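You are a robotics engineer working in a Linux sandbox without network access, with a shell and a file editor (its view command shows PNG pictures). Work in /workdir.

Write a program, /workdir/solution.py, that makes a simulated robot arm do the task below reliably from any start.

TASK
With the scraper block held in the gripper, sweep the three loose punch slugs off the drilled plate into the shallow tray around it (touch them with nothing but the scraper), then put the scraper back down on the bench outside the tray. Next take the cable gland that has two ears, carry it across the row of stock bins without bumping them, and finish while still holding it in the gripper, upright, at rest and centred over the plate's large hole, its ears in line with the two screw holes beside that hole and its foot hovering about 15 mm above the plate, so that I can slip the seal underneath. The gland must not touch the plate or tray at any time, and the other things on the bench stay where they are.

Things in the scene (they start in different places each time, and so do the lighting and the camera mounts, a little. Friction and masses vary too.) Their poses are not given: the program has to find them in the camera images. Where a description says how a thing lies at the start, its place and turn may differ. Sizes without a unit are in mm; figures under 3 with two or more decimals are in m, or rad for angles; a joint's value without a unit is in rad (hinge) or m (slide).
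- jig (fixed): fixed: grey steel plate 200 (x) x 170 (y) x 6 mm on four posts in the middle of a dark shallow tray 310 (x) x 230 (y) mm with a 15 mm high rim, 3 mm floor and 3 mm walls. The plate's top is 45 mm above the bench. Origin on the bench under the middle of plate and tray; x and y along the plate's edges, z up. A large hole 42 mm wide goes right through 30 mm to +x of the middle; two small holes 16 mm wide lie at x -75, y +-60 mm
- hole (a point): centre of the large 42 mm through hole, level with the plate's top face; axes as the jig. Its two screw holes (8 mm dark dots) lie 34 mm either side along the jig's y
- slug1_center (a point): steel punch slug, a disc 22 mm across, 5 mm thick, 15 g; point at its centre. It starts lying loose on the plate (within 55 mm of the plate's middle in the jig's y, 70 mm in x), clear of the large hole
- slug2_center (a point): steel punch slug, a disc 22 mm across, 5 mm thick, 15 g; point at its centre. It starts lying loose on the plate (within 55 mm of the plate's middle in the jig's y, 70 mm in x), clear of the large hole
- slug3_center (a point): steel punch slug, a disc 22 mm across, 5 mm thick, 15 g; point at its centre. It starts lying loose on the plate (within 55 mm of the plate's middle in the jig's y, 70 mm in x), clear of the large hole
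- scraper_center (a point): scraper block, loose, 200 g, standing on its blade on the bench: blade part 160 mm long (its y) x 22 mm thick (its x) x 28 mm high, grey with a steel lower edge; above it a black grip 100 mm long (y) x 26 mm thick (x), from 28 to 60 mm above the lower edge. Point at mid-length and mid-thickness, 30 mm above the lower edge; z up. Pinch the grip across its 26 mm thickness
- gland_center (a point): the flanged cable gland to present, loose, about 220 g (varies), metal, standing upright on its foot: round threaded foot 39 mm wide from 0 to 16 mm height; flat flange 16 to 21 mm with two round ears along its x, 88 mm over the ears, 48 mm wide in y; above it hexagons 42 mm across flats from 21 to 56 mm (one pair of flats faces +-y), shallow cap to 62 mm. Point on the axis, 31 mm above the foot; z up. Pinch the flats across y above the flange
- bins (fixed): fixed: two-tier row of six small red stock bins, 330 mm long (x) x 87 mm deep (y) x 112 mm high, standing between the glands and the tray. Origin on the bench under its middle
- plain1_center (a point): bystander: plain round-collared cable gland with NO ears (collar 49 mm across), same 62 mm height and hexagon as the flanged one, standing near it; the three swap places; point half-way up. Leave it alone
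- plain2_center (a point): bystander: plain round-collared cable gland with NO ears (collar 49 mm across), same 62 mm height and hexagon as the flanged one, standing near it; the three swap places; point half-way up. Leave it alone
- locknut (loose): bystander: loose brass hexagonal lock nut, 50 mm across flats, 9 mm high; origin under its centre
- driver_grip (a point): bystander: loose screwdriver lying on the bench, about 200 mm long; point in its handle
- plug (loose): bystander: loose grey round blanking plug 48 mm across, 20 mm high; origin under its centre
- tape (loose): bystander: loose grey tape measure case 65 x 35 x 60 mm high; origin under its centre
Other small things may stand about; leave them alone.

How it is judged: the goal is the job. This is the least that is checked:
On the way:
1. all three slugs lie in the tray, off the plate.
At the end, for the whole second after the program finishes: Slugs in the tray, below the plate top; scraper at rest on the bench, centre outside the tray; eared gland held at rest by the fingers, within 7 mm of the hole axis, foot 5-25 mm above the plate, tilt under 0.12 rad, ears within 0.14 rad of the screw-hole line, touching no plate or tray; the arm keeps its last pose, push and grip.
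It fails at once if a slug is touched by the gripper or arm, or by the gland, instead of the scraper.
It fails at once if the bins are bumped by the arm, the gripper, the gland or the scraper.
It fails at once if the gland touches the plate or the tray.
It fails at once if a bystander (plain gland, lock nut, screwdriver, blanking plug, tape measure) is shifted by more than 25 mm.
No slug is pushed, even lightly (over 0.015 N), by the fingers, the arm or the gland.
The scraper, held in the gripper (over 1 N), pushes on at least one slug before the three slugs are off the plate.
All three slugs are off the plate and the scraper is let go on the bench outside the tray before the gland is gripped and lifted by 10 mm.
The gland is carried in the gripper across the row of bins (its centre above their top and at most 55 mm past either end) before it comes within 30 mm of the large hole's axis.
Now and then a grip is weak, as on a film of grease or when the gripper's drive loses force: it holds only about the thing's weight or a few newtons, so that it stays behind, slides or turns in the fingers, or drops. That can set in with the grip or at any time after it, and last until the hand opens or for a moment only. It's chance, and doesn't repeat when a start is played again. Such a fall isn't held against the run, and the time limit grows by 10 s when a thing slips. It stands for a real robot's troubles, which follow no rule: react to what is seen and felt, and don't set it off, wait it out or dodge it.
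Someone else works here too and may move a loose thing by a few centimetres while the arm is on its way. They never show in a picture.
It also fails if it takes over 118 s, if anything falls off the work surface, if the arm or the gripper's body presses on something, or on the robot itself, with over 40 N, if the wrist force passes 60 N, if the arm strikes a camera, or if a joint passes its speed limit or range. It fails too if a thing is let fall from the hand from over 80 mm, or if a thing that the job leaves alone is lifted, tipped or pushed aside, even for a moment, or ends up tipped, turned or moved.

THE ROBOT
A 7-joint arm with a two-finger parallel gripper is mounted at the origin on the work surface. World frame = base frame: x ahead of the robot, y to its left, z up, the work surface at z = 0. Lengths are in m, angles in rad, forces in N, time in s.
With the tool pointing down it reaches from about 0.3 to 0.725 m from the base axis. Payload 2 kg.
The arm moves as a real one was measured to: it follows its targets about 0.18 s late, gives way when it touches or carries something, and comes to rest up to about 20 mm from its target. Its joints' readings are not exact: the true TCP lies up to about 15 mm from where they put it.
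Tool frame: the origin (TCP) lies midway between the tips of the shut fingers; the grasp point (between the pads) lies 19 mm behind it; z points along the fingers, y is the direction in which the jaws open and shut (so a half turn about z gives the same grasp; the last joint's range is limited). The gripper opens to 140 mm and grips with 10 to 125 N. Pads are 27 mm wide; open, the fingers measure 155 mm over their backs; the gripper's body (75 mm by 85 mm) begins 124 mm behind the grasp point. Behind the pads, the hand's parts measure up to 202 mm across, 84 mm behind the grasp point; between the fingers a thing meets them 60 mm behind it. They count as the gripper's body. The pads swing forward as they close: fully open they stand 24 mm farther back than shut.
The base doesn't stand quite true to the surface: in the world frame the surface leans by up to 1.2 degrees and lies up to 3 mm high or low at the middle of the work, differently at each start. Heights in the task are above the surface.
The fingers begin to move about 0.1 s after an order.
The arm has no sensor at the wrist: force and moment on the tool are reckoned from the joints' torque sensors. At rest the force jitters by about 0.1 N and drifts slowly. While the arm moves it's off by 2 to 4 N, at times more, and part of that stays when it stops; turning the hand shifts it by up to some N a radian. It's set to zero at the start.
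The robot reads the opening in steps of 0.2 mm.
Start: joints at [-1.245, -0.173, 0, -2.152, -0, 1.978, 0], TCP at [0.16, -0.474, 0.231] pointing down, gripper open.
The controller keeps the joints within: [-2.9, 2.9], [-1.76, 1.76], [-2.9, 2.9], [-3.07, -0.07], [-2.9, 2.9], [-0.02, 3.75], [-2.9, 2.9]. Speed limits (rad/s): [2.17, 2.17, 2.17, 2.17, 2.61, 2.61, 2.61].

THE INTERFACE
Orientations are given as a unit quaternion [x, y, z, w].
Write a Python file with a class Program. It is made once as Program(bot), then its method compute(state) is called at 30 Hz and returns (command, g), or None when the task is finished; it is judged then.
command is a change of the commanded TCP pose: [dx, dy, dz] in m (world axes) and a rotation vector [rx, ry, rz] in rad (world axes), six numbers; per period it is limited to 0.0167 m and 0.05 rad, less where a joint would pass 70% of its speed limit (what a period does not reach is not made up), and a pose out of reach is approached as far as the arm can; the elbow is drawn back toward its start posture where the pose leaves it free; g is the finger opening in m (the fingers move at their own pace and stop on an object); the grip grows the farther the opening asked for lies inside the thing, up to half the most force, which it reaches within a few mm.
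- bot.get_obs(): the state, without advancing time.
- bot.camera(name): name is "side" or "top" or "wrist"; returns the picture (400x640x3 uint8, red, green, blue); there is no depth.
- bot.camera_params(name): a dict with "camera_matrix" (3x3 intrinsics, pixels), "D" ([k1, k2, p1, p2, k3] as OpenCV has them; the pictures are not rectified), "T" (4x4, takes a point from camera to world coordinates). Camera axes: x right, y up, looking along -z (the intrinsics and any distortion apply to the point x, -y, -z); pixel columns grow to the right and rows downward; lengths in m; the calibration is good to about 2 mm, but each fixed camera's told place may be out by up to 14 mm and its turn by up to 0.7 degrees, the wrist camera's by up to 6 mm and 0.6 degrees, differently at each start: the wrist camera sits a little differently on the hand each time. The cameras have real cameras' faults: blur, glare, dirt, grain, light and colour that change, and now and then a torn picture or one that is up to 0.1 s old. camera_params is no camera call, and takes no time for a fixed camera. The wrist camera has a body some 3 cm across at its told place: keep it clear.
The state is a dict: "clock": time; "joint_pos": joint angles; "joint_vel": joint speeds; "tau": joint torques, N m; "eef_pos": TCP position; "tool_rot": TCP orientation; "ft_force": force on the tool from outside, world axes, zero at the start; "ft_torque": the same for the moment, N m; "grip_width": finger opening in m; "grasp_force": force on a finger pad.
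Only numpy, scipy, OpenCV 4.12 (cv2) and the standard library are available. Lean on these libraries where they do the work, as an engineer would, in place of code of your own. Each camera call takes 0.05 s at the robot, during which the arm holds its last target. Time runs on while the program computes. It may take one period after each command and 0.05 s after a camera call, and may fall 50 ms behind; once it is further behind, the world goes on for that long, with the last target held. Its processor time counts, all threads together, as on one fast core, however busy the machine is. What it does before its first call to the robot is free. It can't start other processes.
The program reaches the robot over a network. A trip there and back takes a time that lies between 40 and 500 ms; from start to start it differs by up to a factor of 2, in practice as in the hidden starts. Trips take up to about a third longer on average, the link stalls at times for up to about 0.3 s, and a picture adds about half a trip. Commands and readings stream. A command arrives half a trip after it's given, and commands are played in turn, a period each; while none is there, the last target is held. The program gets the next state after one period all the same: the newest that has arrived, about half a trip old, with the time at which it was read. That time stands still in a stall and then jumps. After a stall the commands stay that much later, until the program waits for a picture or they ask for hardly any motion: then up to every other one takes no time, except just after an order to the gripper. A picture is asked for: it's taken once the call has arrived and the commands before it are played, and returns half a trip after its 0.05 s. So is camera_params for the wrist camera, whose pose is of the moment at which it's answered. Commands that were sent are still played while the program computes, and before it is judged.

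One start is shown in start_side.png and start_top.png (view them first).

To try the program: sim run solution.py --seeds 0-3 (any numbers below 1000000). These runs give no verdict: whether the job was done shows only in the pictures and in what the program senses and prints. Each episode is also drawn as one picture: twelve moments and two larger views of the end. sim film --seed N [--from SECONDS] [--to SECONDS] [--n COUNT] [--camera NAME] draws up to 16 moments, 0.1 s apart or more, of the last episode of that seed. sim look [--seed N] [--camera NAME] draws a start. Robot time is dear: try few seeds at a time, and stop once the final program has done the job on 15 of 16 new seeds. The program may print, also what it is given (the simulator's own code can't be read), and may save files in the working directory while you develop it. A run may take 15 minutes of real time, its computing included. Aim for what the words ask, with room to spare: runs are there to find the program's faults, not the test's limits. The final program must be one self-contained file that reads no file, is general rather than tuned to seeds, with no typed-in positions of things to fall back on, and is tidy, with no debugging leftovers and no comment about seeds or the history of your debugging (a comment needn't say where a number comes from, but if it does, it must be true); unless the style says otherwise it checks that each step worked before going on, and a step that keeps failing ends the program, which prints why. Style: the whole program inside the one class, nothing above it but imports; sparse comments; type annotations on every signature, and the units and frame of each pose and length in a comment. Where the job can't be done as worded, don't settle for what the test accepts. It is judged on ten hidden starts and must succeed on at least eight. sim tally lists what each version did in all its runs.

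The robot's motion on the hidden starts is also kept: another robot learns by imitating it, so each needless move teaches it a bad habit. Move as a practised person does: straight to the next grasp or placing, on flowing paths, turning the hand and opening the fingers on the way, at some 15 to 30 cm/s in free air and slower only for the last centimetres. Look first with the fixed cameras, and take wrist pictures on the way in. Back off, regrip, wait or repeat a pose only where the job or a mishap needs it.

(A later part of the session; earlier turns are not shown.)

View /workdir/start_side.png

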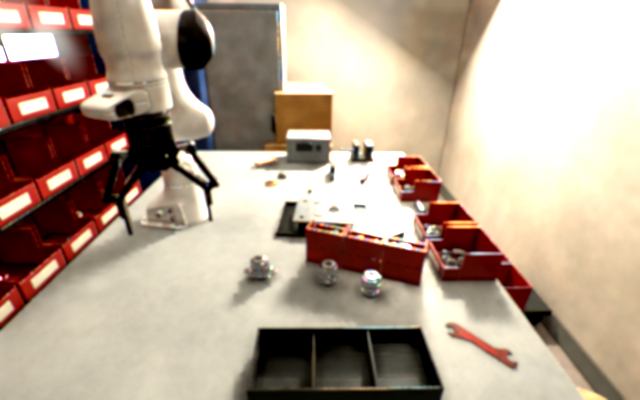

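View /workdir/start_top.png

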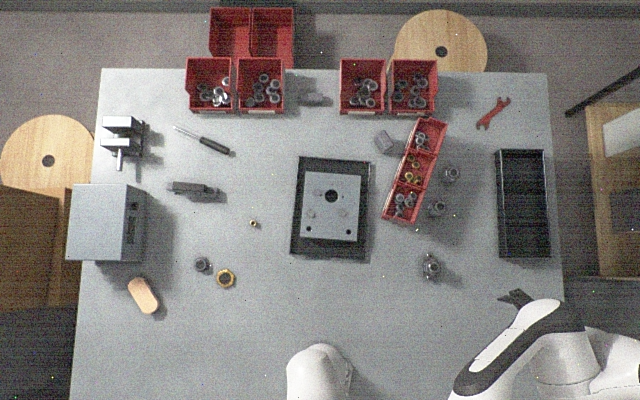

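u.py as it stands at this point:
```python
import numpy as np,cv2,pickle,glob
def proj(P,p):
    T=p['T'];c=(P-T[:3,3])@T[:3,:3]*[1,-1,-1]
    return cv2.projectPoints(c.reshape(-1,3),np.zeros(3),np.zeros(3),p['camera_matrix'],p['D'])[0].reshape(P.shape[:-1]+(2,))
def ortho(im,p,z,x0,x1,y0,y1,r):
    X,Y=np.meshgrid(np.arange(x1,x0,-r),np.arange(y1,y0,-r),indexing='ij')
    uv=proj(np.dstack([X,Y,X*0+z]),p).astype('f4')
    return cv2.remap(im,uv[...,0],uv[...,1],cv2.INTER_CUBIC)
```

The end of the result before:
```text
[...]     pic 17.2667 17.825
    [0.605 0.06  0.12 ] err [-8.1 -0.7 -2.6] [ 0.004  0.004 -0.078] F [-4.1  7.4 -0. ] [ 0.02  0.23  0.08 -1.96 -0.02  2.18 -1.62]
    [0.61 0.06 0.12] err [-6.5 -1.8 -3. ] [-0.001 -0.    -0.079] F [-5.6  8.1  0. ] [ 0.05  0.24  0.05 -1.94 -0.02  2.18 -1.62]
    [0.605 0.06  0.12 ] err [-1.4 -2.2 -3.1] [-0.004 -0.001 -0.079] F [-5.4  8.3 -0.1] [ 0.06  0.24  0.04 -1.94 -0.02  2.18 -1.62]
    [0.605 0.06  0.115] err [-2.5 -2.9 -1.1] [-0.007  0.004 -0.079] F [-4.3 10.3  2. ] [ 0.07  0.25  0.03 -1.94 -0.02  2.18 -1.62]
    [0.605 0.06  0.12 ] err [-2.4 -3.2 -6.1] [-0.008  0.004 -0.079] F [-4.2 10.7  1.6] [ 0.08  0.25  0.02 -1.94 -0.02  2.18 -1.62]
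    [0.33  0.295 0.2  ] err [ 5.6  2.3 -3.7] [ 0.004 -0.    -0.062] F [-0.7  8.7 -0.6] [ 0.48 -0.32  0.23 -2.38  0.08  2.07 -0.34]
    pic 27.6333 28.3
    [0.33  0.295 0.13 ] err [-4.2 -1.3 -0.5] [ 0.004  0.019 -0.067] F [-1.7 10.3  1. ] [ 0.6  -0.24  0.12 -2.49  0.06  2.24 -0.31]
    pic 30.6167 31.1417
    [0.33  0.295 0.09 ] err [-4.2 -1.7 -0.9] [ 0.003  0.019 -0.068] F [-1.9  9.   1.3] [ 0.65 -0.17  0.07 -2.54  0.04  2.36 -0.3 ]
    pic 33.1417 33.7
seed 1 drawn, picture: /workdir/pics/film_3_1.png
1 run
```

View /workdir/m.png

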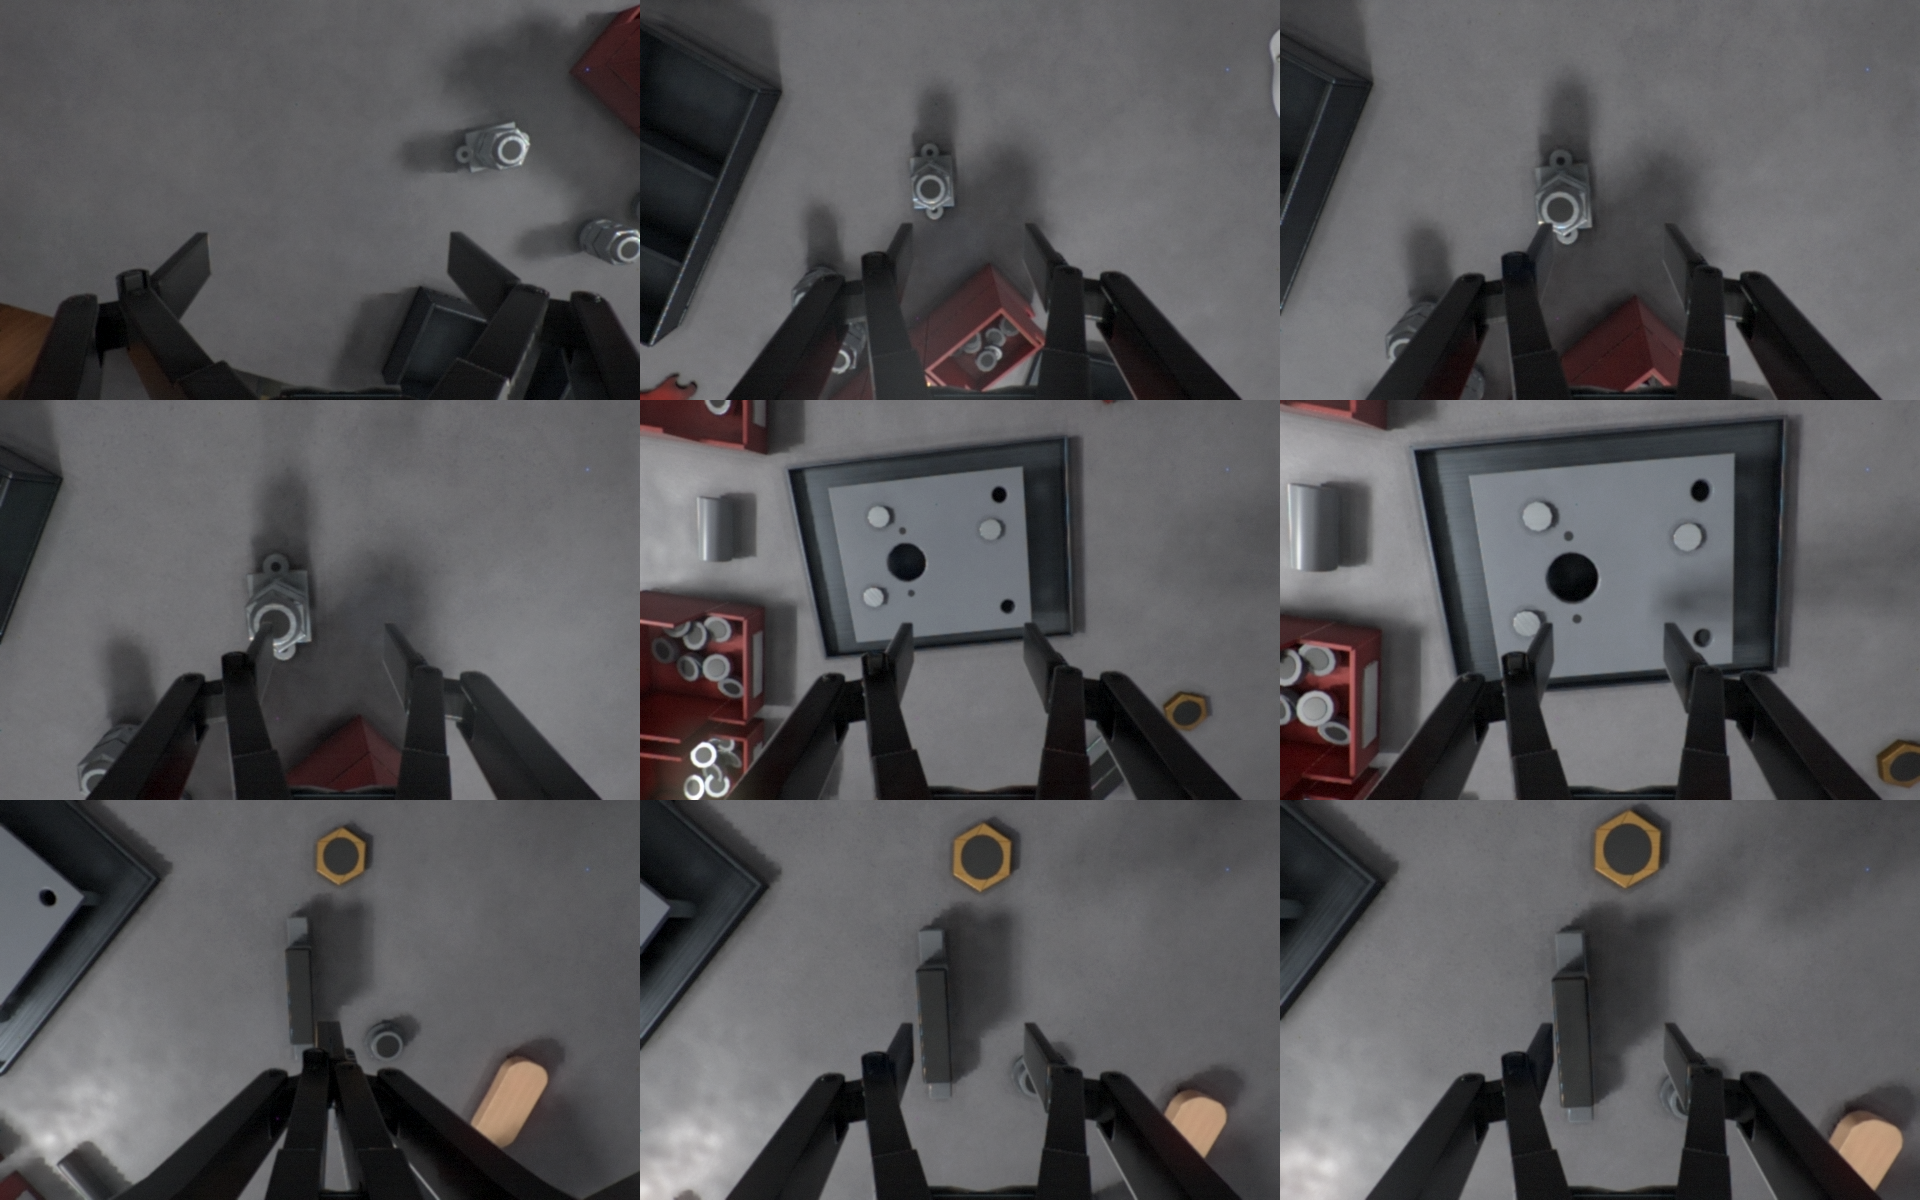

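```bash
cd /workdir; cat >> u.py <<'E'
def plot(t,rows,f,W=1800,H=230):
    out=[]
    for name,Y in rows:
        Y=np.array(Y,float).reshape(len(t),-1);im=np.full((H,W,3),255,'u1');lo,hi=np.nanmin(Y),np.nanmax(Y)+1e-9
        x=(np.array(t)-t[0])/(t[-1]-t[0])*(W-1)
        for s in range(int(t[0])+1,int(t[-1])+1):
            xx=int((s-t[0])/(t[-1]-t[0])*(W-1));cv2.line(im,(xx,0),(xx,H),(225,225,225));cv2.putText(im,str(s),(xx,H-3),0,.35,(0,0,0))
        if lo<0<hi: yy=int((hi)/(hi-lo)*(H-20)+10);cv2.line(im,(0,yy),(W,yy),(180,180,180))
        for k in range(Y.shape[1]):
            cv2.polylines(im,[np.c_[x,(hi-Y[:,k])/(hi-lo)*(H-20)+10].astype('i4')],False,[(0,0,255),(0,160,0),(255,0,0),(0,0,0),(200,0,200),(0,160,200),(160,160,0)][k],1,cv2.LINE_AA)
        cv2.putText(im,f'{name} {lo:.3f}..{hi:.3f}',(5,15),0,.5,(0,0,0));cv2.line(im,(0,0),(W,0),(0,0,0));out.append(im)
    cv2.imwrite(f,np.vstack(out))
E
python3 -c "
from u import *
L,P=pickle.load(open('d/p1.pkl','rb'))
t=[l[0]['clock'] for l in L]
plot(t,[('pos',[np.r_[l[0]['eef_pos'],l[1]] for l in L]),('err',[np.clip(l[0]['eef_pos']-l[1],-.02,.02) for l in L]),('F',[l[0]['ft_force'] for l in L]),('M',[l[0]['ft_torque'] for l in L]),('g',[(l[0]['grip_width'],l[3]) for l in L])],'m2.png')
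print(np.diff(t)[:60].round(3))
I=[cv2.resize(P[i][0][y:y+150,x:x+200,::-1],None,fx=4,fy=4,interpolation=cv2.INTER_CUBIC) for i,x,y in ((2,220,130),(3,220,140),(0,400,100),(8,220,190))]
cv2.imwrite('m.png',np.vstack([np.hstack(I[k:k+2]) for k in (0,2)]))
"
```

View /workdir/m.png

View /workdir/m2.png

```text
[0.692 0.058 0.025 0.    0.025 0.033 0.083 0.025 0.033 0.042 0.033 0.008
 0.025 0.033 0.067 0.033 0.033 0.017 0.033 0.033 0.05  0.025 0.033 0.025
 0.05  0.033 0.017 0.033 0.042 0.033 0.017 0.025 0.033 0.067 0.033 0.033
 0.017 0.033 0.033 0.025 0.033 0.058 0.033 0.033 0.033 0.033 0.033 0.008
 0.025 0.033 0.017 0.033 0.083 0.033 0.033 0.033 0.033 0.025 0.033 0.033]
```

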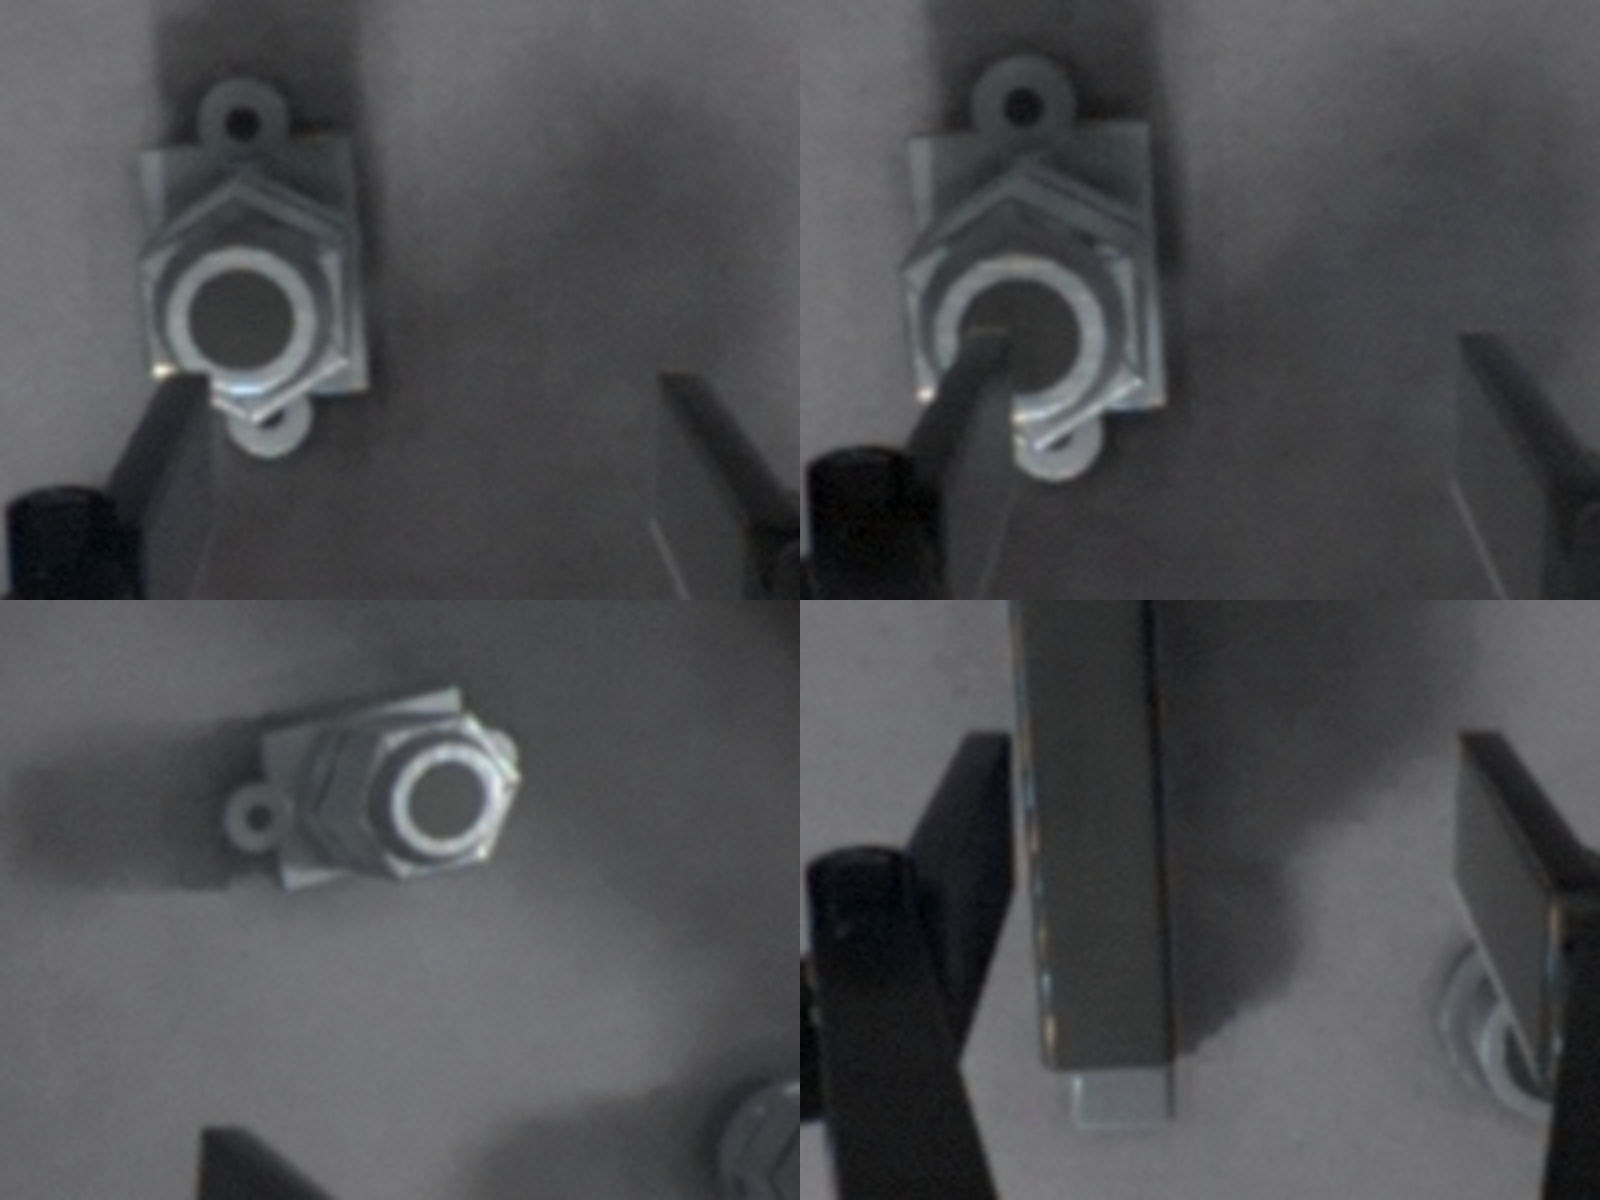

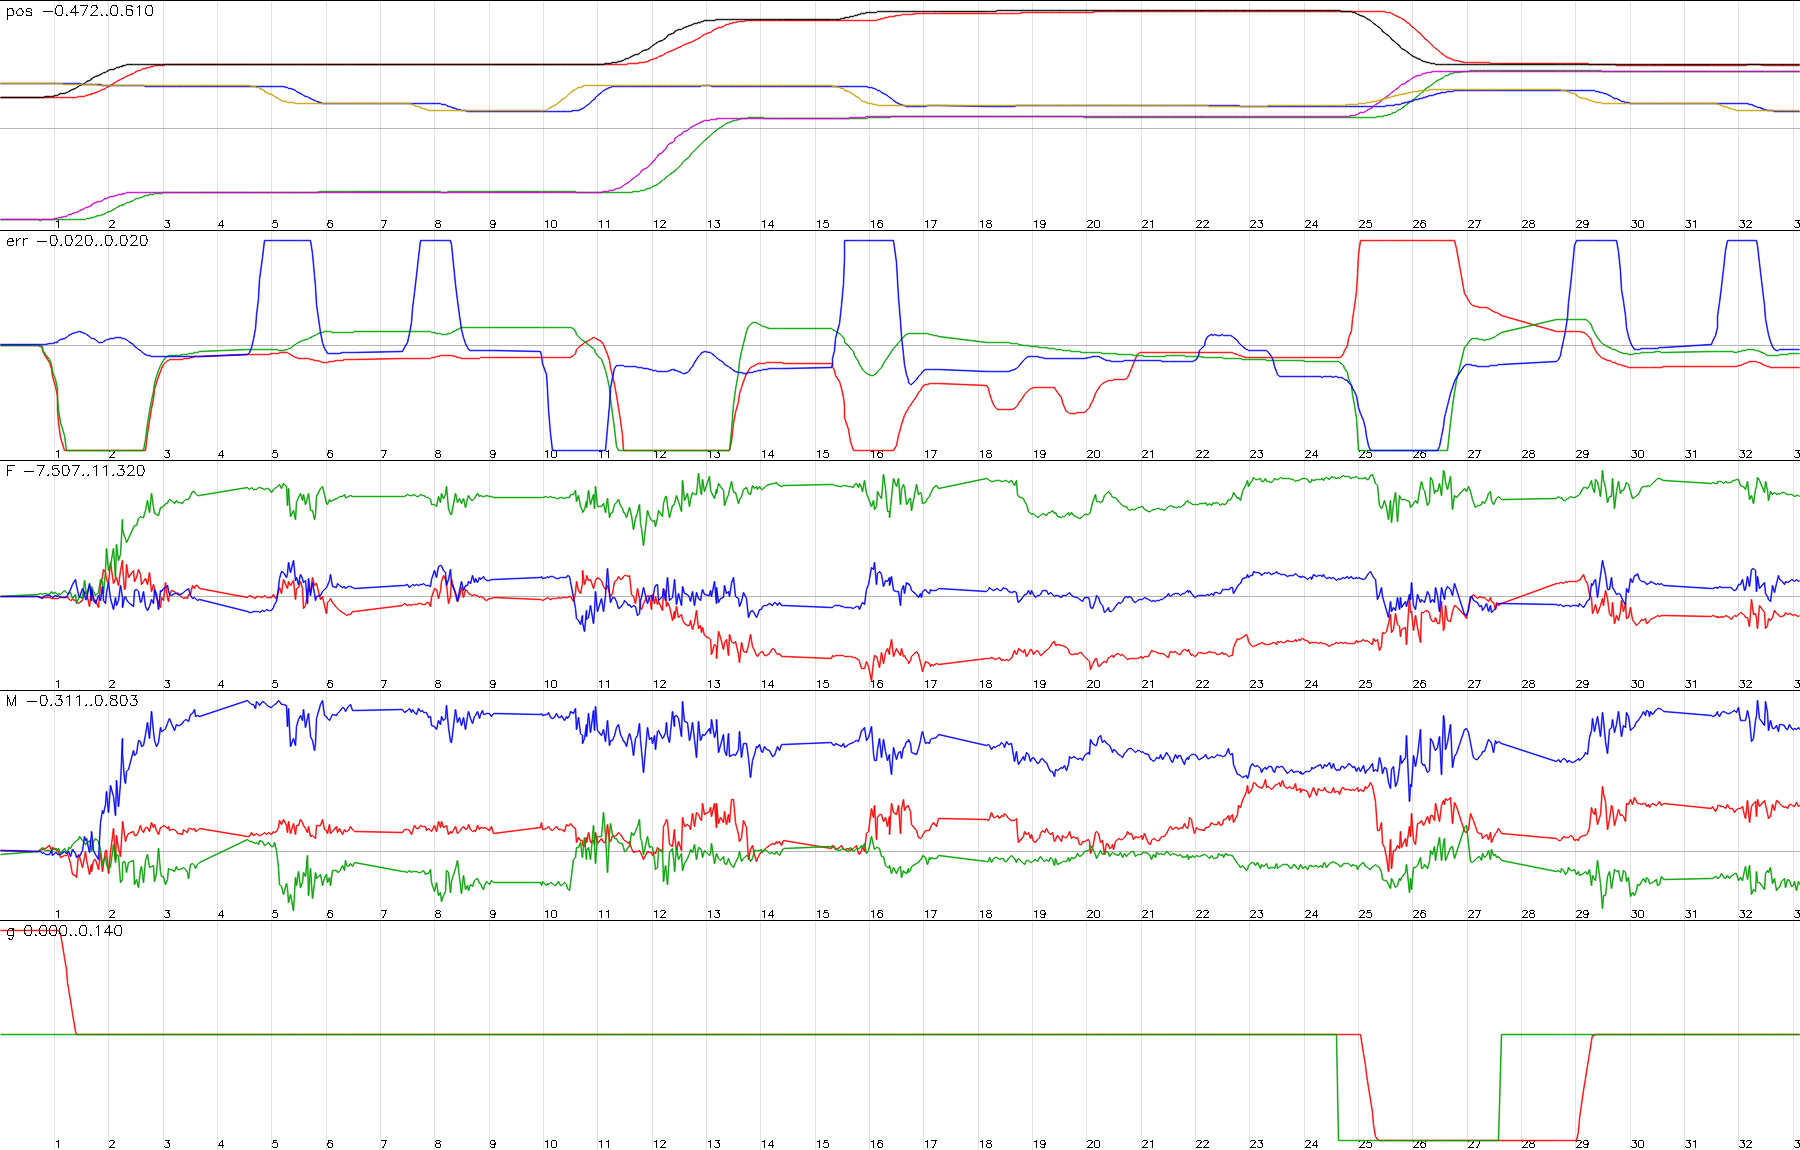

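```bash
cd /workdir; cat > vis.py <<'E'
from collections.abc import Generator
from types import SimpleNamespace as Record
from typing import Any

import cv2
import numpy as np
from numpy import ndarray
from scipy import fft, ndimage
from scipy.spatial import ConvexHull
from scipy.spatial.transform import Rotation


class Program:
    PLATE_TOP = 0.045
    BINS = (0.165, 0.0435, 0.112)
    HOLES = ((0.030, 0.0, 0.021), (-0.075, 0.060, 0.008), (-0.075, -0.060, 0.008),
             (0.030, 0.034, 0.004), (0.030, -0.034, 0.004))

    def __init__(self, bot: Any) -> None:
        cv2.setNumThreads(1)
        self.rng = np.random.default_rng(0)
        self.models = self.build_models()
        self.maps = {}

    # ---- geometry

    @staticmethod
    def frame(x: float = 0.0, y: float = 0.0, z: float = 0.0, yaw: float = 0.0) -> ndarray:
        c, s = np.cos(yaw), np.sin(yaw)
        return np.array([[c, -s, 0, x], [s, c, 0, y], [0, 0, 1, z], [0, 0, 0, 1.0]])

    @staticmethod
    def twist(v: ndarray) -> ndarray:
        out = np.zeros(v.shape[:-1] + (4, 4))
        out[..., :3, :3] = Rotation.from_rotvec(v[..., 3:]).as_matrix()
        out[..., :3, 3] = v[..., :3]
        out[..., 3, 3] = 1
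        return out

    @staticmethod
    def untwist(pose: ndarray) -> ndarray:
        return np.r_[pose[:3, 3], Rotation.from_matrix(pose[:3, :3]).as_rotvec()]

    @staticmethod
    def apply(pose: ndarray, points: ndarray) -> ndarray:
        return points @ np.swapaxes(pose[..., :3, :3], -1, -2) + pose[..., None, :3, 3]

    @staticmethod
    def heading(pose: ndarray) -> float:
        return float(np.arctan2(pose[1, 0], pose[0, 0]))

    @staticmethod
    def rectangle(hx: float, hy: float) -> ndarray:
        return np.array([[hx, hy], [-hx, hy], [-hx, -hy], [hx, -hy]])

    @staticmethod
    def polygon(radius: float, n: int, x: float = 0.0, y: float = 0.0) -> ndarray:
        a = np.arange(n) * 2 * np.pi / n
        return np.c_[x + radius * np.cos(a), y + radius * np.sin(a)]

    @staticmethod
    def prism(outline: ndarray, z0: float, z1: float) -> ndarray:
        return np.array([[x, y, z] for z in (z0, z1) for x, y in outline])

    @staticmethod
    def solid(corners: ndarray) -> ndarray:
        return np.unique(ConvexHull(corners).equations.round(7), axis=0)

    @staticmethod
    def edge(a: ndarray, b: ndarray, step: float, sign: int = 0) -> ndarray:
        # Rows of point, tangent, contrast sign (+1: brighter on the left, seen from above).
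        length = np.linalg.norm(b - a)
        n = max(1, round(length / step))
        at = (np.arange(n)[:, None] + 0.5) / n
        return np.c_[a + at * (b - a), np.tile((b - a) / length, (n, 1)), np.full(n, sign)]

    def loop(self, outline: ndarray, z: float, step: float, sign: int = 0) -> ndarray:
        p = np.c_[outline, np.full(len(outline), z)]
        return np.vstack([self.edge(a, b, step, sign) for a, b in zip(p, np.roll(p, -1, 0))])

    def circle(self, x: float, y: float, z: float, radius: float, n: int, sign: int = 0) -> ndarray:
        return self.loop(self.polygon(radius / np.cos(np.pi / n), n, x, y), z, 1.0, sign)

    def wireframe(self, outline: ndarray, z0: float, z1: float, step: float) -> ndarray:
        posts = [self.edge(np.r_[c, z0], np.r_[c, z1], step) for c in outline]
        return np.vstack([self.loop(outline, z0, step), self.loop(outline, z1, step), *posts])

    def build_models(self) -> dict[str, Record]:
        plate, rim = self.rectangle(0.100, 0.085), self.rectangle(0.155, 0.115)
        plate_top = np.vstack([self.loop(plate, self.PLATE_TOP, 0.008, 1)] + [
            self.circle(x, y, self.PLATE_TOP, r, int(8 + 900 * r), -1) for x, y, r in self.HOLES])
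        jig = Record(top=plate_top, edges=plate_top, solids=[])

        grip, blade = self.rectangle(0.013, 0.050), self.rectangle(0.011, 0.080)
        scraper = Record(
            top=self.loop(grip, 0.060, 0.003),
            edges=np.vstack([self.wireframe(grip, 0.028, 0.060, 0.003), self.wireframe(blade, 0, 0.028, 0.003)]),
            solids=[self.solid(self.prism(grip, 0.028, 0.060)), self.solid(self.prism(blade, 0, 0.028))])

        hexagon, flange = self.polygon(0.021 / np.cos(np.pi / 6), 6), self.rectangle(0.028, 0.024)
        cap = np.vstack([self.circle(0, 0, 0.062, 0.0105, 28, -1), self.circle(0, 0, 0.062, 0.015, 28, 1)])
        head = np.vstack([cap, self.loop(hexagon, 0.056, 0.004)])
        ears = np.vstack([self.circle(x, 0, 0.021, r, n, sign)
                          for x in (-0.034, 0.034) for r, n, sign in ((0.010, 24, 0), (0.004, 12, -1))])
        ears = np.vstack([ears[np.abs(ears[:, 0]) > 0.028], self.loop(flange, 0.021, 0.003)])
        ears = ears[(np.abs(ears[:, 0]) > 0.0281) | (np.abs(ears[:, 1]) > 0.008) | (ears[:, 6] != 0)]
        body = [self.solid(self.prism(hexagon, 0.021, 0.056)), self.solid(self.prism(self.polygon(0.015, 12), 0.056, 0.062))]
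        gland = Record(top=cap, edges=np.vstack([head, ears]), solids=body)

        row = self.rectangle(*self.BINS[:2])
        bins = Record(top=self.loop(row, self.BINS[2], 0.008, 1), edges=self.wireframe(row, 0, self.BINS[2], 0.008),
                      solids=[self.solid(self.prism(row, 0, self.BINS[2]))])
        slug = self.circle(0, 0, 0.005, 0.011, 28)
        return dict(jig=jig, scraper=scraper, gland=gland, bins=bins, cap=Record(top=cap, edges=cap, solids=[]),
                    ears=Record(top=ears, edges=ears, solids=body), slug=Record(top=slug, edges=slug, solids=[]))

    @staticmethod
    def tip_depth(width: float) -> float:
        return -0.024 * (width / 0.14) ** 2

    def hand_parts(self, width: float) -> list[ndarray]:
        tip, y = self.tip_depth(width), width / 2
        parts = []
        for side in (-1, 1):
            pad = [(0.0135, y + dy, tip - dz) for dy in (0, 0.0075) for dz in (0, 0.066)]
            link = [(0.019, y - 0.001, tip - 0.058), (0.019, y + 0.031, tip - 0.070), (0.019, y + 0.034, tip - 0.085),
                    (0.019, 0.066 + 0.15 * y, -0.16), (0.019, 0.005, -0.16)]
            for part in (pad, link):
                parts.append(np.array([(sx * px, side * py, pz) for px, py, pz in part for sx in (-1, 1)]))
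        return parts

    # ---- vision

    def make_view(self, rgb: ndarray, params: dict, eye: ndarray, blockers: list[ndarray]) -> Record:
        K = params["camera_matrix"]
        rgb = cv2.undistort(rgb, K, params["D"])
        view = Record(rgb=rgb, K=K, eye=eye, to_eye=np.linalg.inv(eye), blockers=blockers)
        return self.with_image(view, rgb.astype(np.float32).mean(axis=2))

    @staticmethod
    def with_image(view: Record, image: ndarray) -> Record:
        smooth = cv2.GaussianBlur(image, (0, 0), 0.7)
        grad = np.dstack([cv2.Scharr(smooth, -1, 1, 0), cv2.Scharr(smooth, -1, 0, 1)]) / 32
        noise = 2.0 * float(np.median(np.hypot(grad[::3, ::3, 0], grad[::3, ::3, 1]))) + 0.7
        return Record(**{**vars(view), "image": smooth, "grad": grad, "noise": noise})

    def project(self, view: Record, pose: ndarray, points: ndarray) -> ndarray:
        p = self.apply(view.to_eye @ pose, points)
        return p[..., :2] / p[..., 2:] * np.diag(view.K)[:2] + view.K[:2, 2]

    @staticmethod
    def sample(image: ndarray, pixels: ndarray) -> ndarray:
        return cv2.remap(image, pixels.astype(np.float32), None, cv2.INTER_LINEAR)

    @staticmethod
    def shadowed(points: ndarray, eye: ndarray, solids: list[ndarray]) -> ndarray:
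        hit = np.zeros(len(points), bool)
        for planes in solids:
            outside = points @ planes[:, :3].T + planes[:, 3] + 3e-4
            rate = (eye - points) @ planes[:, :3].T + 1e-12
            t = -outside / rate
            hit |= np.where(rate < 0, t, 0).max(1).clip(0) < np.where(rate > 0, t, 1).min(1).clip(None, 1)
        return hit

    def in_sight(self, view: Record, points: ndarray) -> ndarray:
        uv = self.project(view, np.eye(4), points)
        inside = ((uv > 4) & (uv < np.array(view.image.shape[::-1]) - 5)).all(1)
        return inside & ~self.shadowed(points, view.eye[:3, 3], view.blockers)

    def visible(self, view: Record, model: Record, pose: ndarray) -> ndarray:
        points = model.edges[:, :3]
        eye = (np.linalg.inv(pose) @ view.eye)[:3, 3]
        return model.edges[self.in_sight(view, self.apply(pose, points)) & ~self.shadowed(points, eye, model.solids)]

    def trace(self, view: Record, edges: ndarray, pose: ndarray) -> tuple[ndarray, ndarray]:
        uv = self.project(view, pose, edges[:, :3])
        along = self.project(view, pose, edges[:, :3] + 1e-4 * edges[:, 3:6]) - uv
        along /= np.sqrt((along * along).sum(-1, keepdims=True)) + 1e-12
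        return uv, along[..., ::-1] * (1, -1)

    def agreement(self, view: Record, edges: ndarray, poses: ndarray) -> ndarray:
        if len(edges) < 8:
            return np.zeros(len(poses))
        uv, normal = self.trace(view, edges, poses)
        grad = self.sample(view.grad, uv)
        across, power = (grad * normal).sum(-1), (grad * grad).sum(-1)
        match = np.where(across * edges[:, 6] < 0, -power / 2, 2 * across ** 2 - power)
        return (match / (power + view.noise ** 2 + 0.5 * view.noise * np.sqrt(power))).mean(-1)

    def candidates(self, view: Record, model: Record, centre: ndarray, reach: tuple[float, float], cell: float,
                   yaws: ndarray, count: int, allowed: Any = None) -> list[ndarray]:
        # Correlates the top outline with the edge directions in the picture rectified to that plane.
        top = model.top
        pad = np.linalg.norm(top[:, :2], axis=1).max() + 2 * cell
        xs, ys = (np.arange(-r - pad, r + pad, cell) for r in reach)
        grid = np.dstack([*np.meshgrid(xs, ys, indexing="ij"), np.full((len(xs), len(ys)), top[0, 2])])
        uv = self.project(view, centre, grid.reshape(-1, 3)).reshape(len(xs), len(ys), 2)
        step = float(np.linalg.norm(uv[len(xs) // 2, len(ys) // 2] - uv[len(xs) // 2 + 1, len(ys) // 2]))
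        gx, gy = np.gradient(self.sample(cv2.GaussianBlur(view.image, (0, 0), max(0.3, 0.4 * step)), uv))
        g = (gx + 1j * gy).astype(np.complex64)
        g /= np.sqrt(np.abs(g) ** 2 + (view.noise * step) ** 2)
        signed = bool(top[:, 6].all())
        shape = [fft.next_fast_len(n) for n in g.shape]
        spectrum = fft.fft2(ndimage.gaussian_filter(g if signed else g * g, 0.6), shape)
        best, best_yaw = np.full(g.shape, -np.inf), np.zeros(g.shape)
        for yaw in yaws:
            turn = np.exp(1j * yaw)
            at = (top[:, 0] + 1j * top[:, 1]) * turn / cell
            normal = 1j * (top[:, 3] + 1j * top[:, 4]) * turn
            kernel = np.zeros(shape, np.complex64)
            np.add.at(kernel, (at.real.round().astype(int), at.imag.round().astype(int)),
                      normal * top[:, 6] if signed else normal ** 2)
            score = fft.ifft2(spectrum * fft.fft2(kernel).conj()).real[:len(xs), :len(ys)]
            best_yaw[score > best] = yaw
            best = np.maximum(best, score)
        ok = (np.abs(grid[..., 0]) <= reach[0]) & (np.abs(grid[..., 1]) <= reach[1])
        if allowed is not None:
            ok &= allowed(self.apply(centre, grid.reshape(-1, 3))).reshape(ok.shape)
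        best[~ok] = -np.inf
        i, j = np.nonzero(ok & (best == ndimage.maximum_filter(best, int(0.02 / cell) | 1)))
        order = np.argsort(-best[i, j])[:count]
        return [centre @ self.frame(xs[a], ys[b], 0, best_yaw[a, b]) for a, b in zip(i[order], j[order])]

    def anneal(self, view: Record, model: Record, pose: ndarray, spread: ndarray, rounds: int = 4, n: int = 120) -> ndarray:
        edges = self.visible(view, model, pose)
        edges = edges[::1 + len(edges) // 130]
        mean, cov = np.zeros(6), np.diag(np.square(spread))
        for _ in range(rounds):
            trials = self.rng.multivariate_normal(mean, cov, n)
            trials[0] = mean
            elite = trials[np.argsort(-self.agreement(view, edges, pose @ self.twist(trials)))[:n // 10]]
            mean, cov = elite[0], 0.7 * np.cov(elite.T) + 0.15 * cov
        return pose @ self.twist(mean)

    def refine(self, view: Record, model: Record, pose: ndarray, prior: ndarray, sigma: ndarray,
               ranges: tuple[float, ...] = (3, 2, 1.5, 1.5)) -> tuple[ndarray, float]:
        edges = self.visible(view, model, pose)
        if len(edges) < 8:
            return pose, 0.0
        for reach in ranges:
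            uv, normal = self.trace(view, edges, pose)
            offsets = np.linspace(-reach - 0.5, reach + 0.5, 25)
            across = (self.sample(view.grad, uv[:, None] + offsets[:, None] * normal[:, None]) * normal[:, None]).sum(-1)
            across = np.where(edges[:, 6:] == 0, np.abs(across), across * edges[:, 6:]).clip(0)
            peak = np.zeros(across.shape, bool)
            peak[:, 1:-1] = (across[:, 1:-1] >= across[:, :-2]) & (across[:, 1:-1] > across[:, 2:])
            k = (peak * across * np.exp(-0.5 * (offsets / reach) ** 2)).argmax(1)
            rows = np.arange(len(k))
            strength = (across * peak)[rows, k]
            near = (across - 0.6 * strength[:, None]).clip(0) * (np.abs(offsets - offsets[k, None]) < 1.3) + 1e-9
            miss = near @ offsets / near.sum(1)
            weight = strength ** 2 / (strength ** 2 + (2 * view.noise) ** 2) / (1 + (2.5 * miss / reach) ** 2) / 2
            nudged = self.project(view, pose @ self.twist(1e-5 * np.eye(6)), edges[:, :3])
            jac = ((nudged - uv) * normal).sum(-1).T / 1e-5
            drift = self.untwist(np.linalg.inv(prior) @ pose)
            info = 1 / np.square(sigma)
            pose = pose @ self.twist(np.linalg.solve(jac.T * weight @ jac + np.diag(info), jac.T * weight @ miss - info * drift))
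        return pose, float(self.agreement(view, edges, pose[None])[0])

    def level(self, pose: ndarray) -> ndarray:
        return self.frame(*pose[:3, 3], self.heading(pose))

    def in_box(self, points: ndarray, pose: ndarray, hx: float, hy: float) -> ndarray:
        local = self.apply(np.linalg.inv(pose), points)
        return (np.abs(local[..., 0]) < hx) & (np.abs(local[..., 1]) < hy)

    def survey(self, view: Record) -> Record:
        flat = np.array([0.02, 0.02, 1e-4, 1e-4, 1e-4, 0.2])
        spread = np.array([0.002, 0.002, 0, 0, 0, 0.04])
        middle, reach = self.frame(0.5), (0.3, 0.56)
        half_turn = np.arange(0, np.pi, np.pi / 36)

        def fits(name: str, seen: Record, starts: list[ndarray]) -> list[tuple[ndarray, float]]:
            model = self.models[name]
            found = [self.refine(seen, model, self.anneal(seen, model, p, spread, 3, 50), p, flat, (1.5, 1)) for p in starts]
            return sorted(found, key=lambda f: -f[1])

        def reachable(points: ndarray) -> ndarray:
            return np.abs(np.hypot(points[:, 0], points[:, 1]) - 0.53) < 0.27

        starts = self.candidates(view, self.models["jig"], middle, reach, 0.006, half_turn, 2, reachable)
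        jig, jig_score = fits("jig", view, [p @ self.frame(yaw=a) for p in starts for a in (0, np.pi)])[0]

        r, g, b = cv2.split(cv2.GaussianBlur(view.rgb.astype(np.float32), (0, 0), 0.8))
        redness = ((r - np.maximum(g, b)) / (r + 20)).clip(0.05, 0.3) * 400
        red = self.with_image(view, cv2.morphologyEx(redness, cv2.MORPH_CLOSE, np.ones((3, 3))))
        bins, bins_score = self.fit_bins(red, self.candidates(red, self.models["bins"], middle, reach, 0.008, half_turn, 3, reachable))

        def on_bench(points: ndarray) -> ndarray:
            return reachable(points) & ~self.in_box(points, jig, 0.16, 0.12) & ~self.in_box(points, bins, 0.175, 0.055)

        scrapers = fits("scraper", view, self.candidates(view, self.models["scraper"], middle, reach, 0.003, half_turn, 10, on_bench))

        def by_bins(points: ndarray) -> ndarray:
            return on_bench(points) & self.in_box(points, bins, 0.35, 0.35) & (np.hypot(points[:, 0], points[:, 1]) < 0.79)

        caps = fits("cap", view, self.candidates(view, self.models["cap"], middle, reach, 0.002, np.zeros(1), 6, by_bins))
        glands = []
        for cap, cap_score in caps:
            turns = np.array([cap @ self.frame(yaw=a) for a in half_turn])
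            scores = [self.agreement(view, self.visible(view, self.models["ears"], p), p[None])[0] for p in turns]
            pose, _ = fits("gland", view, [turns[np.argmax(scores)]])[0]
            glands.append((pose, cap_score, self.agreement(view, self.visible(view, self.models["ears"], pose), pose[None])[0]))
        return Record(jig=jig, jig_score=jig_score, bins=bins, bins_score=bins_score, scrapers=scrapers, glands=glands)

    def fit_bins(self, red: Record, starts: list[ndarray]) -> tuple[ndarray, float]:
        corners = self.prism(self.rectangle(*self.BINS[:2]), 0, self.BINS[2])
        found = []
        for pose in starts:
            hull = corners[ConvexHull(self.project(red, pose, corners)).vertices[::-1]]
            outline = np.vstack([self.edge(a, b, 0.008, 1) for a, b in zip(hull, np.roll(hull, -1, 0))])
            model = Record(edges=outline, solids=[])
            start = self.anneal(red, model, pose, np.array([0.008, 0.012, 0, 0, 0, 0.04]))
            found.append(self.refine(red, model, start, start, np.array([0.02, 0.02, 1e-4, 1e-4, 1e-4, 0.2])))
        return max(found, key=lambda f: f[1])
E
cat > ttop.py <<'E'
import sys,time,importlib
from u import *
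P=importlib.import_module(sys.argv[3] if len(sys.argv)>3 else 'vis').Program(None)
d=pickle.load(open(sorted(glob.glob('d/s_*'))[0],'rb'));par=d['top_p']
F=np.diag([1,-1,-1,1.])
def draw(im,v,m,pose,c,k=2):
    for u in P.project(v,pose,P.visible(v,P.models[m],pose)[:,:3]): cv2.circle(im,tuple(((u+.5)*k).astype(int)),0,c,-1)
out=[];res={}
for s in range(int(sys.argv[1]),int(sys.argv[2])):
    im=cv2.imread(f'top/{s}.png')[...,::-1].copy();t=time.process_time()
    v=P.make_view(im,par,par['T']@F,[]);r=P.survey(v);t=time.process_time()-t;res[s]=r
    g=max(r.glands[:3],key=lambda g:g[2]);loc=np.linalg.inv(r.bins)@g[0]
    print(s,'t%.2f n%.1f jig %.2f bins %.2f'%(t,v.noise,r.jig_score,r.bins_score),'scr',[round(x[1],2) for x in r.scrapers[:3]],'caps',[(round(x[1],2),round(float(x[2]),2)) for x in r.glands[:5]],loc[:2,3].round(3),round(P.heading(loc),2))
    o=cv2.resize(v.rgb[...,::-1],None,fx=2,fy=2,interpolation=cv2.INTER_CUBIC)
    draw(o,v,'jig',r.jig,(0,255,0));draw(o,v,'bins',r.bins,(255,255,0));draw(o,v,'scraper',r.scrapers[0][0],(0,255,255));draw(o,v,'gland',g[0],(0,0,255))
    for x in r.glands[:3]: draw(o,v,'cap',x[0],(255,0,255))
    out.append(o[190:600,290:1000])
while len(out)%3: out.append(out[0]*0)
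cv2.imwrite('m.png',np.vstack([np.hstack(out[k:k+3]) for k in range(0,min(len(out),12),3)]))
E
OMP_NUM_THREADS=1 python3 ttop.py 0 12
```

View /workdir/m.png

```text
0 t0.95 n2.6 jig 0.92 bins 0.74 scr [0.56, 0.49, 0.42] caps [(0.63, 0.17), (0.6, 0.14), (0.56, 0.44), (0.18, 0.17), (0.09, 0.13)] [-0.046 -0.123] 0.84
1 t0.88 n2.6 jig 0.91 bins 0.73 scr [0.49, 0.41, 0.38] caps [(0.73, 0.09), (0.47, 0.35), (0.45, 0.1), (0.12, 0.19), (0.12, 0.13)] [0.188 0.168] -2.22
2 t0.85 n4.3 jig 0.90 bins 0.75 scr [0.4, 0.37, 0.23] caps [(0.54, 0.34), (0.48, 0.07), (0.35, 0.05), (0.09, 0.07), (0.09, 0.09)] [0.042 0.139] -1.76
3 t0.90 n2.8 jig 0.93 bins 0.74 scr [0.48, 0.44, 0.41] caps [(0.46, 0.33), (0.42, 0.15), (0.36, 0.17), (0.09, 0.05), (0.06, 0.15)] [-0.123 -0.167] 1.85
4 t0.89 n2.7 jig 0.91 bins 0.68 scr [0.44, 0.42, 0.41] caps [(0.51, 0.31), (0.5, 0.11), (0.5, 0.07), (0.07, 0.14), (0.03, 0.11)] [-0.202  0.093] -2.56
5 t0.93 n2.7 jig 0.93 bins 0.62 scr [0.6, 0.53, 0.29] caps [(0.64, 0.38), (0.49, 0.13), (0.12, 0.13), (0.12, 0.13), (0.04, 0.09)] [ 0.03  -0.115] 1.83
6 t0.97 n5.0 jig 0.89 bins 0.85 scr [0.45, 0.4, 0.33] caps [(0.58, 0.38), (0.44, 0.11), (0.34, 0.06), (0.04, 0.06), (-0.0, 0.06)] [-0.133  0.109] -1.96
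7 t0.91 n2.7 jig 0.92 bins 0.77 scr [0.38, 0.36, 0.26] caps [(0.64, 0.07), (0.54, 0.19), (0.45, 0.33), (0.05, 0.22), (0.02, 0.08)] [-0.006  0.201] -1.57
8 t0.91 n2.7 jig 0.93 bins 0.74 scr [0.51, 0.4, 0.39] caps [(0.55, 0.13), (0.54, 0.47), (0.42, 0.14), (0.11, 0.2), (0.09, 0.02)] [-0.019  0.183] -2.92
9 t0.94 n5.6 jig 0.88 bins 0.59 scr [0.39, 0.35, 0.27] caps [(0.54, 0.43), (0.51, 0.08), (0.5, 0.15), (0.11, 0.06), (-0.0, 0.04)] [-0.16  -0.134] 0.57
10 t0.95 n3.1 jig 0.93 bins 0.77 scr [0.41, 0.35, 0.26] caps [(0.67, 0.26), (0.51, 0.07), (0.36, 0.12), (0.07, 0.08), (0.03, 0.23)] [0.089 0.12 ] -0.61
11 t1.04 n3.7 jig 0.87 bins 0.67 scr [0.28, 0.27, 0.25] caps [(0.65, 0.01), (0.49, 0.54), (0.37, 0.09), (0.08, 0.19), (0.03, 0.09)] [-0.11   0.177] -0.48
```

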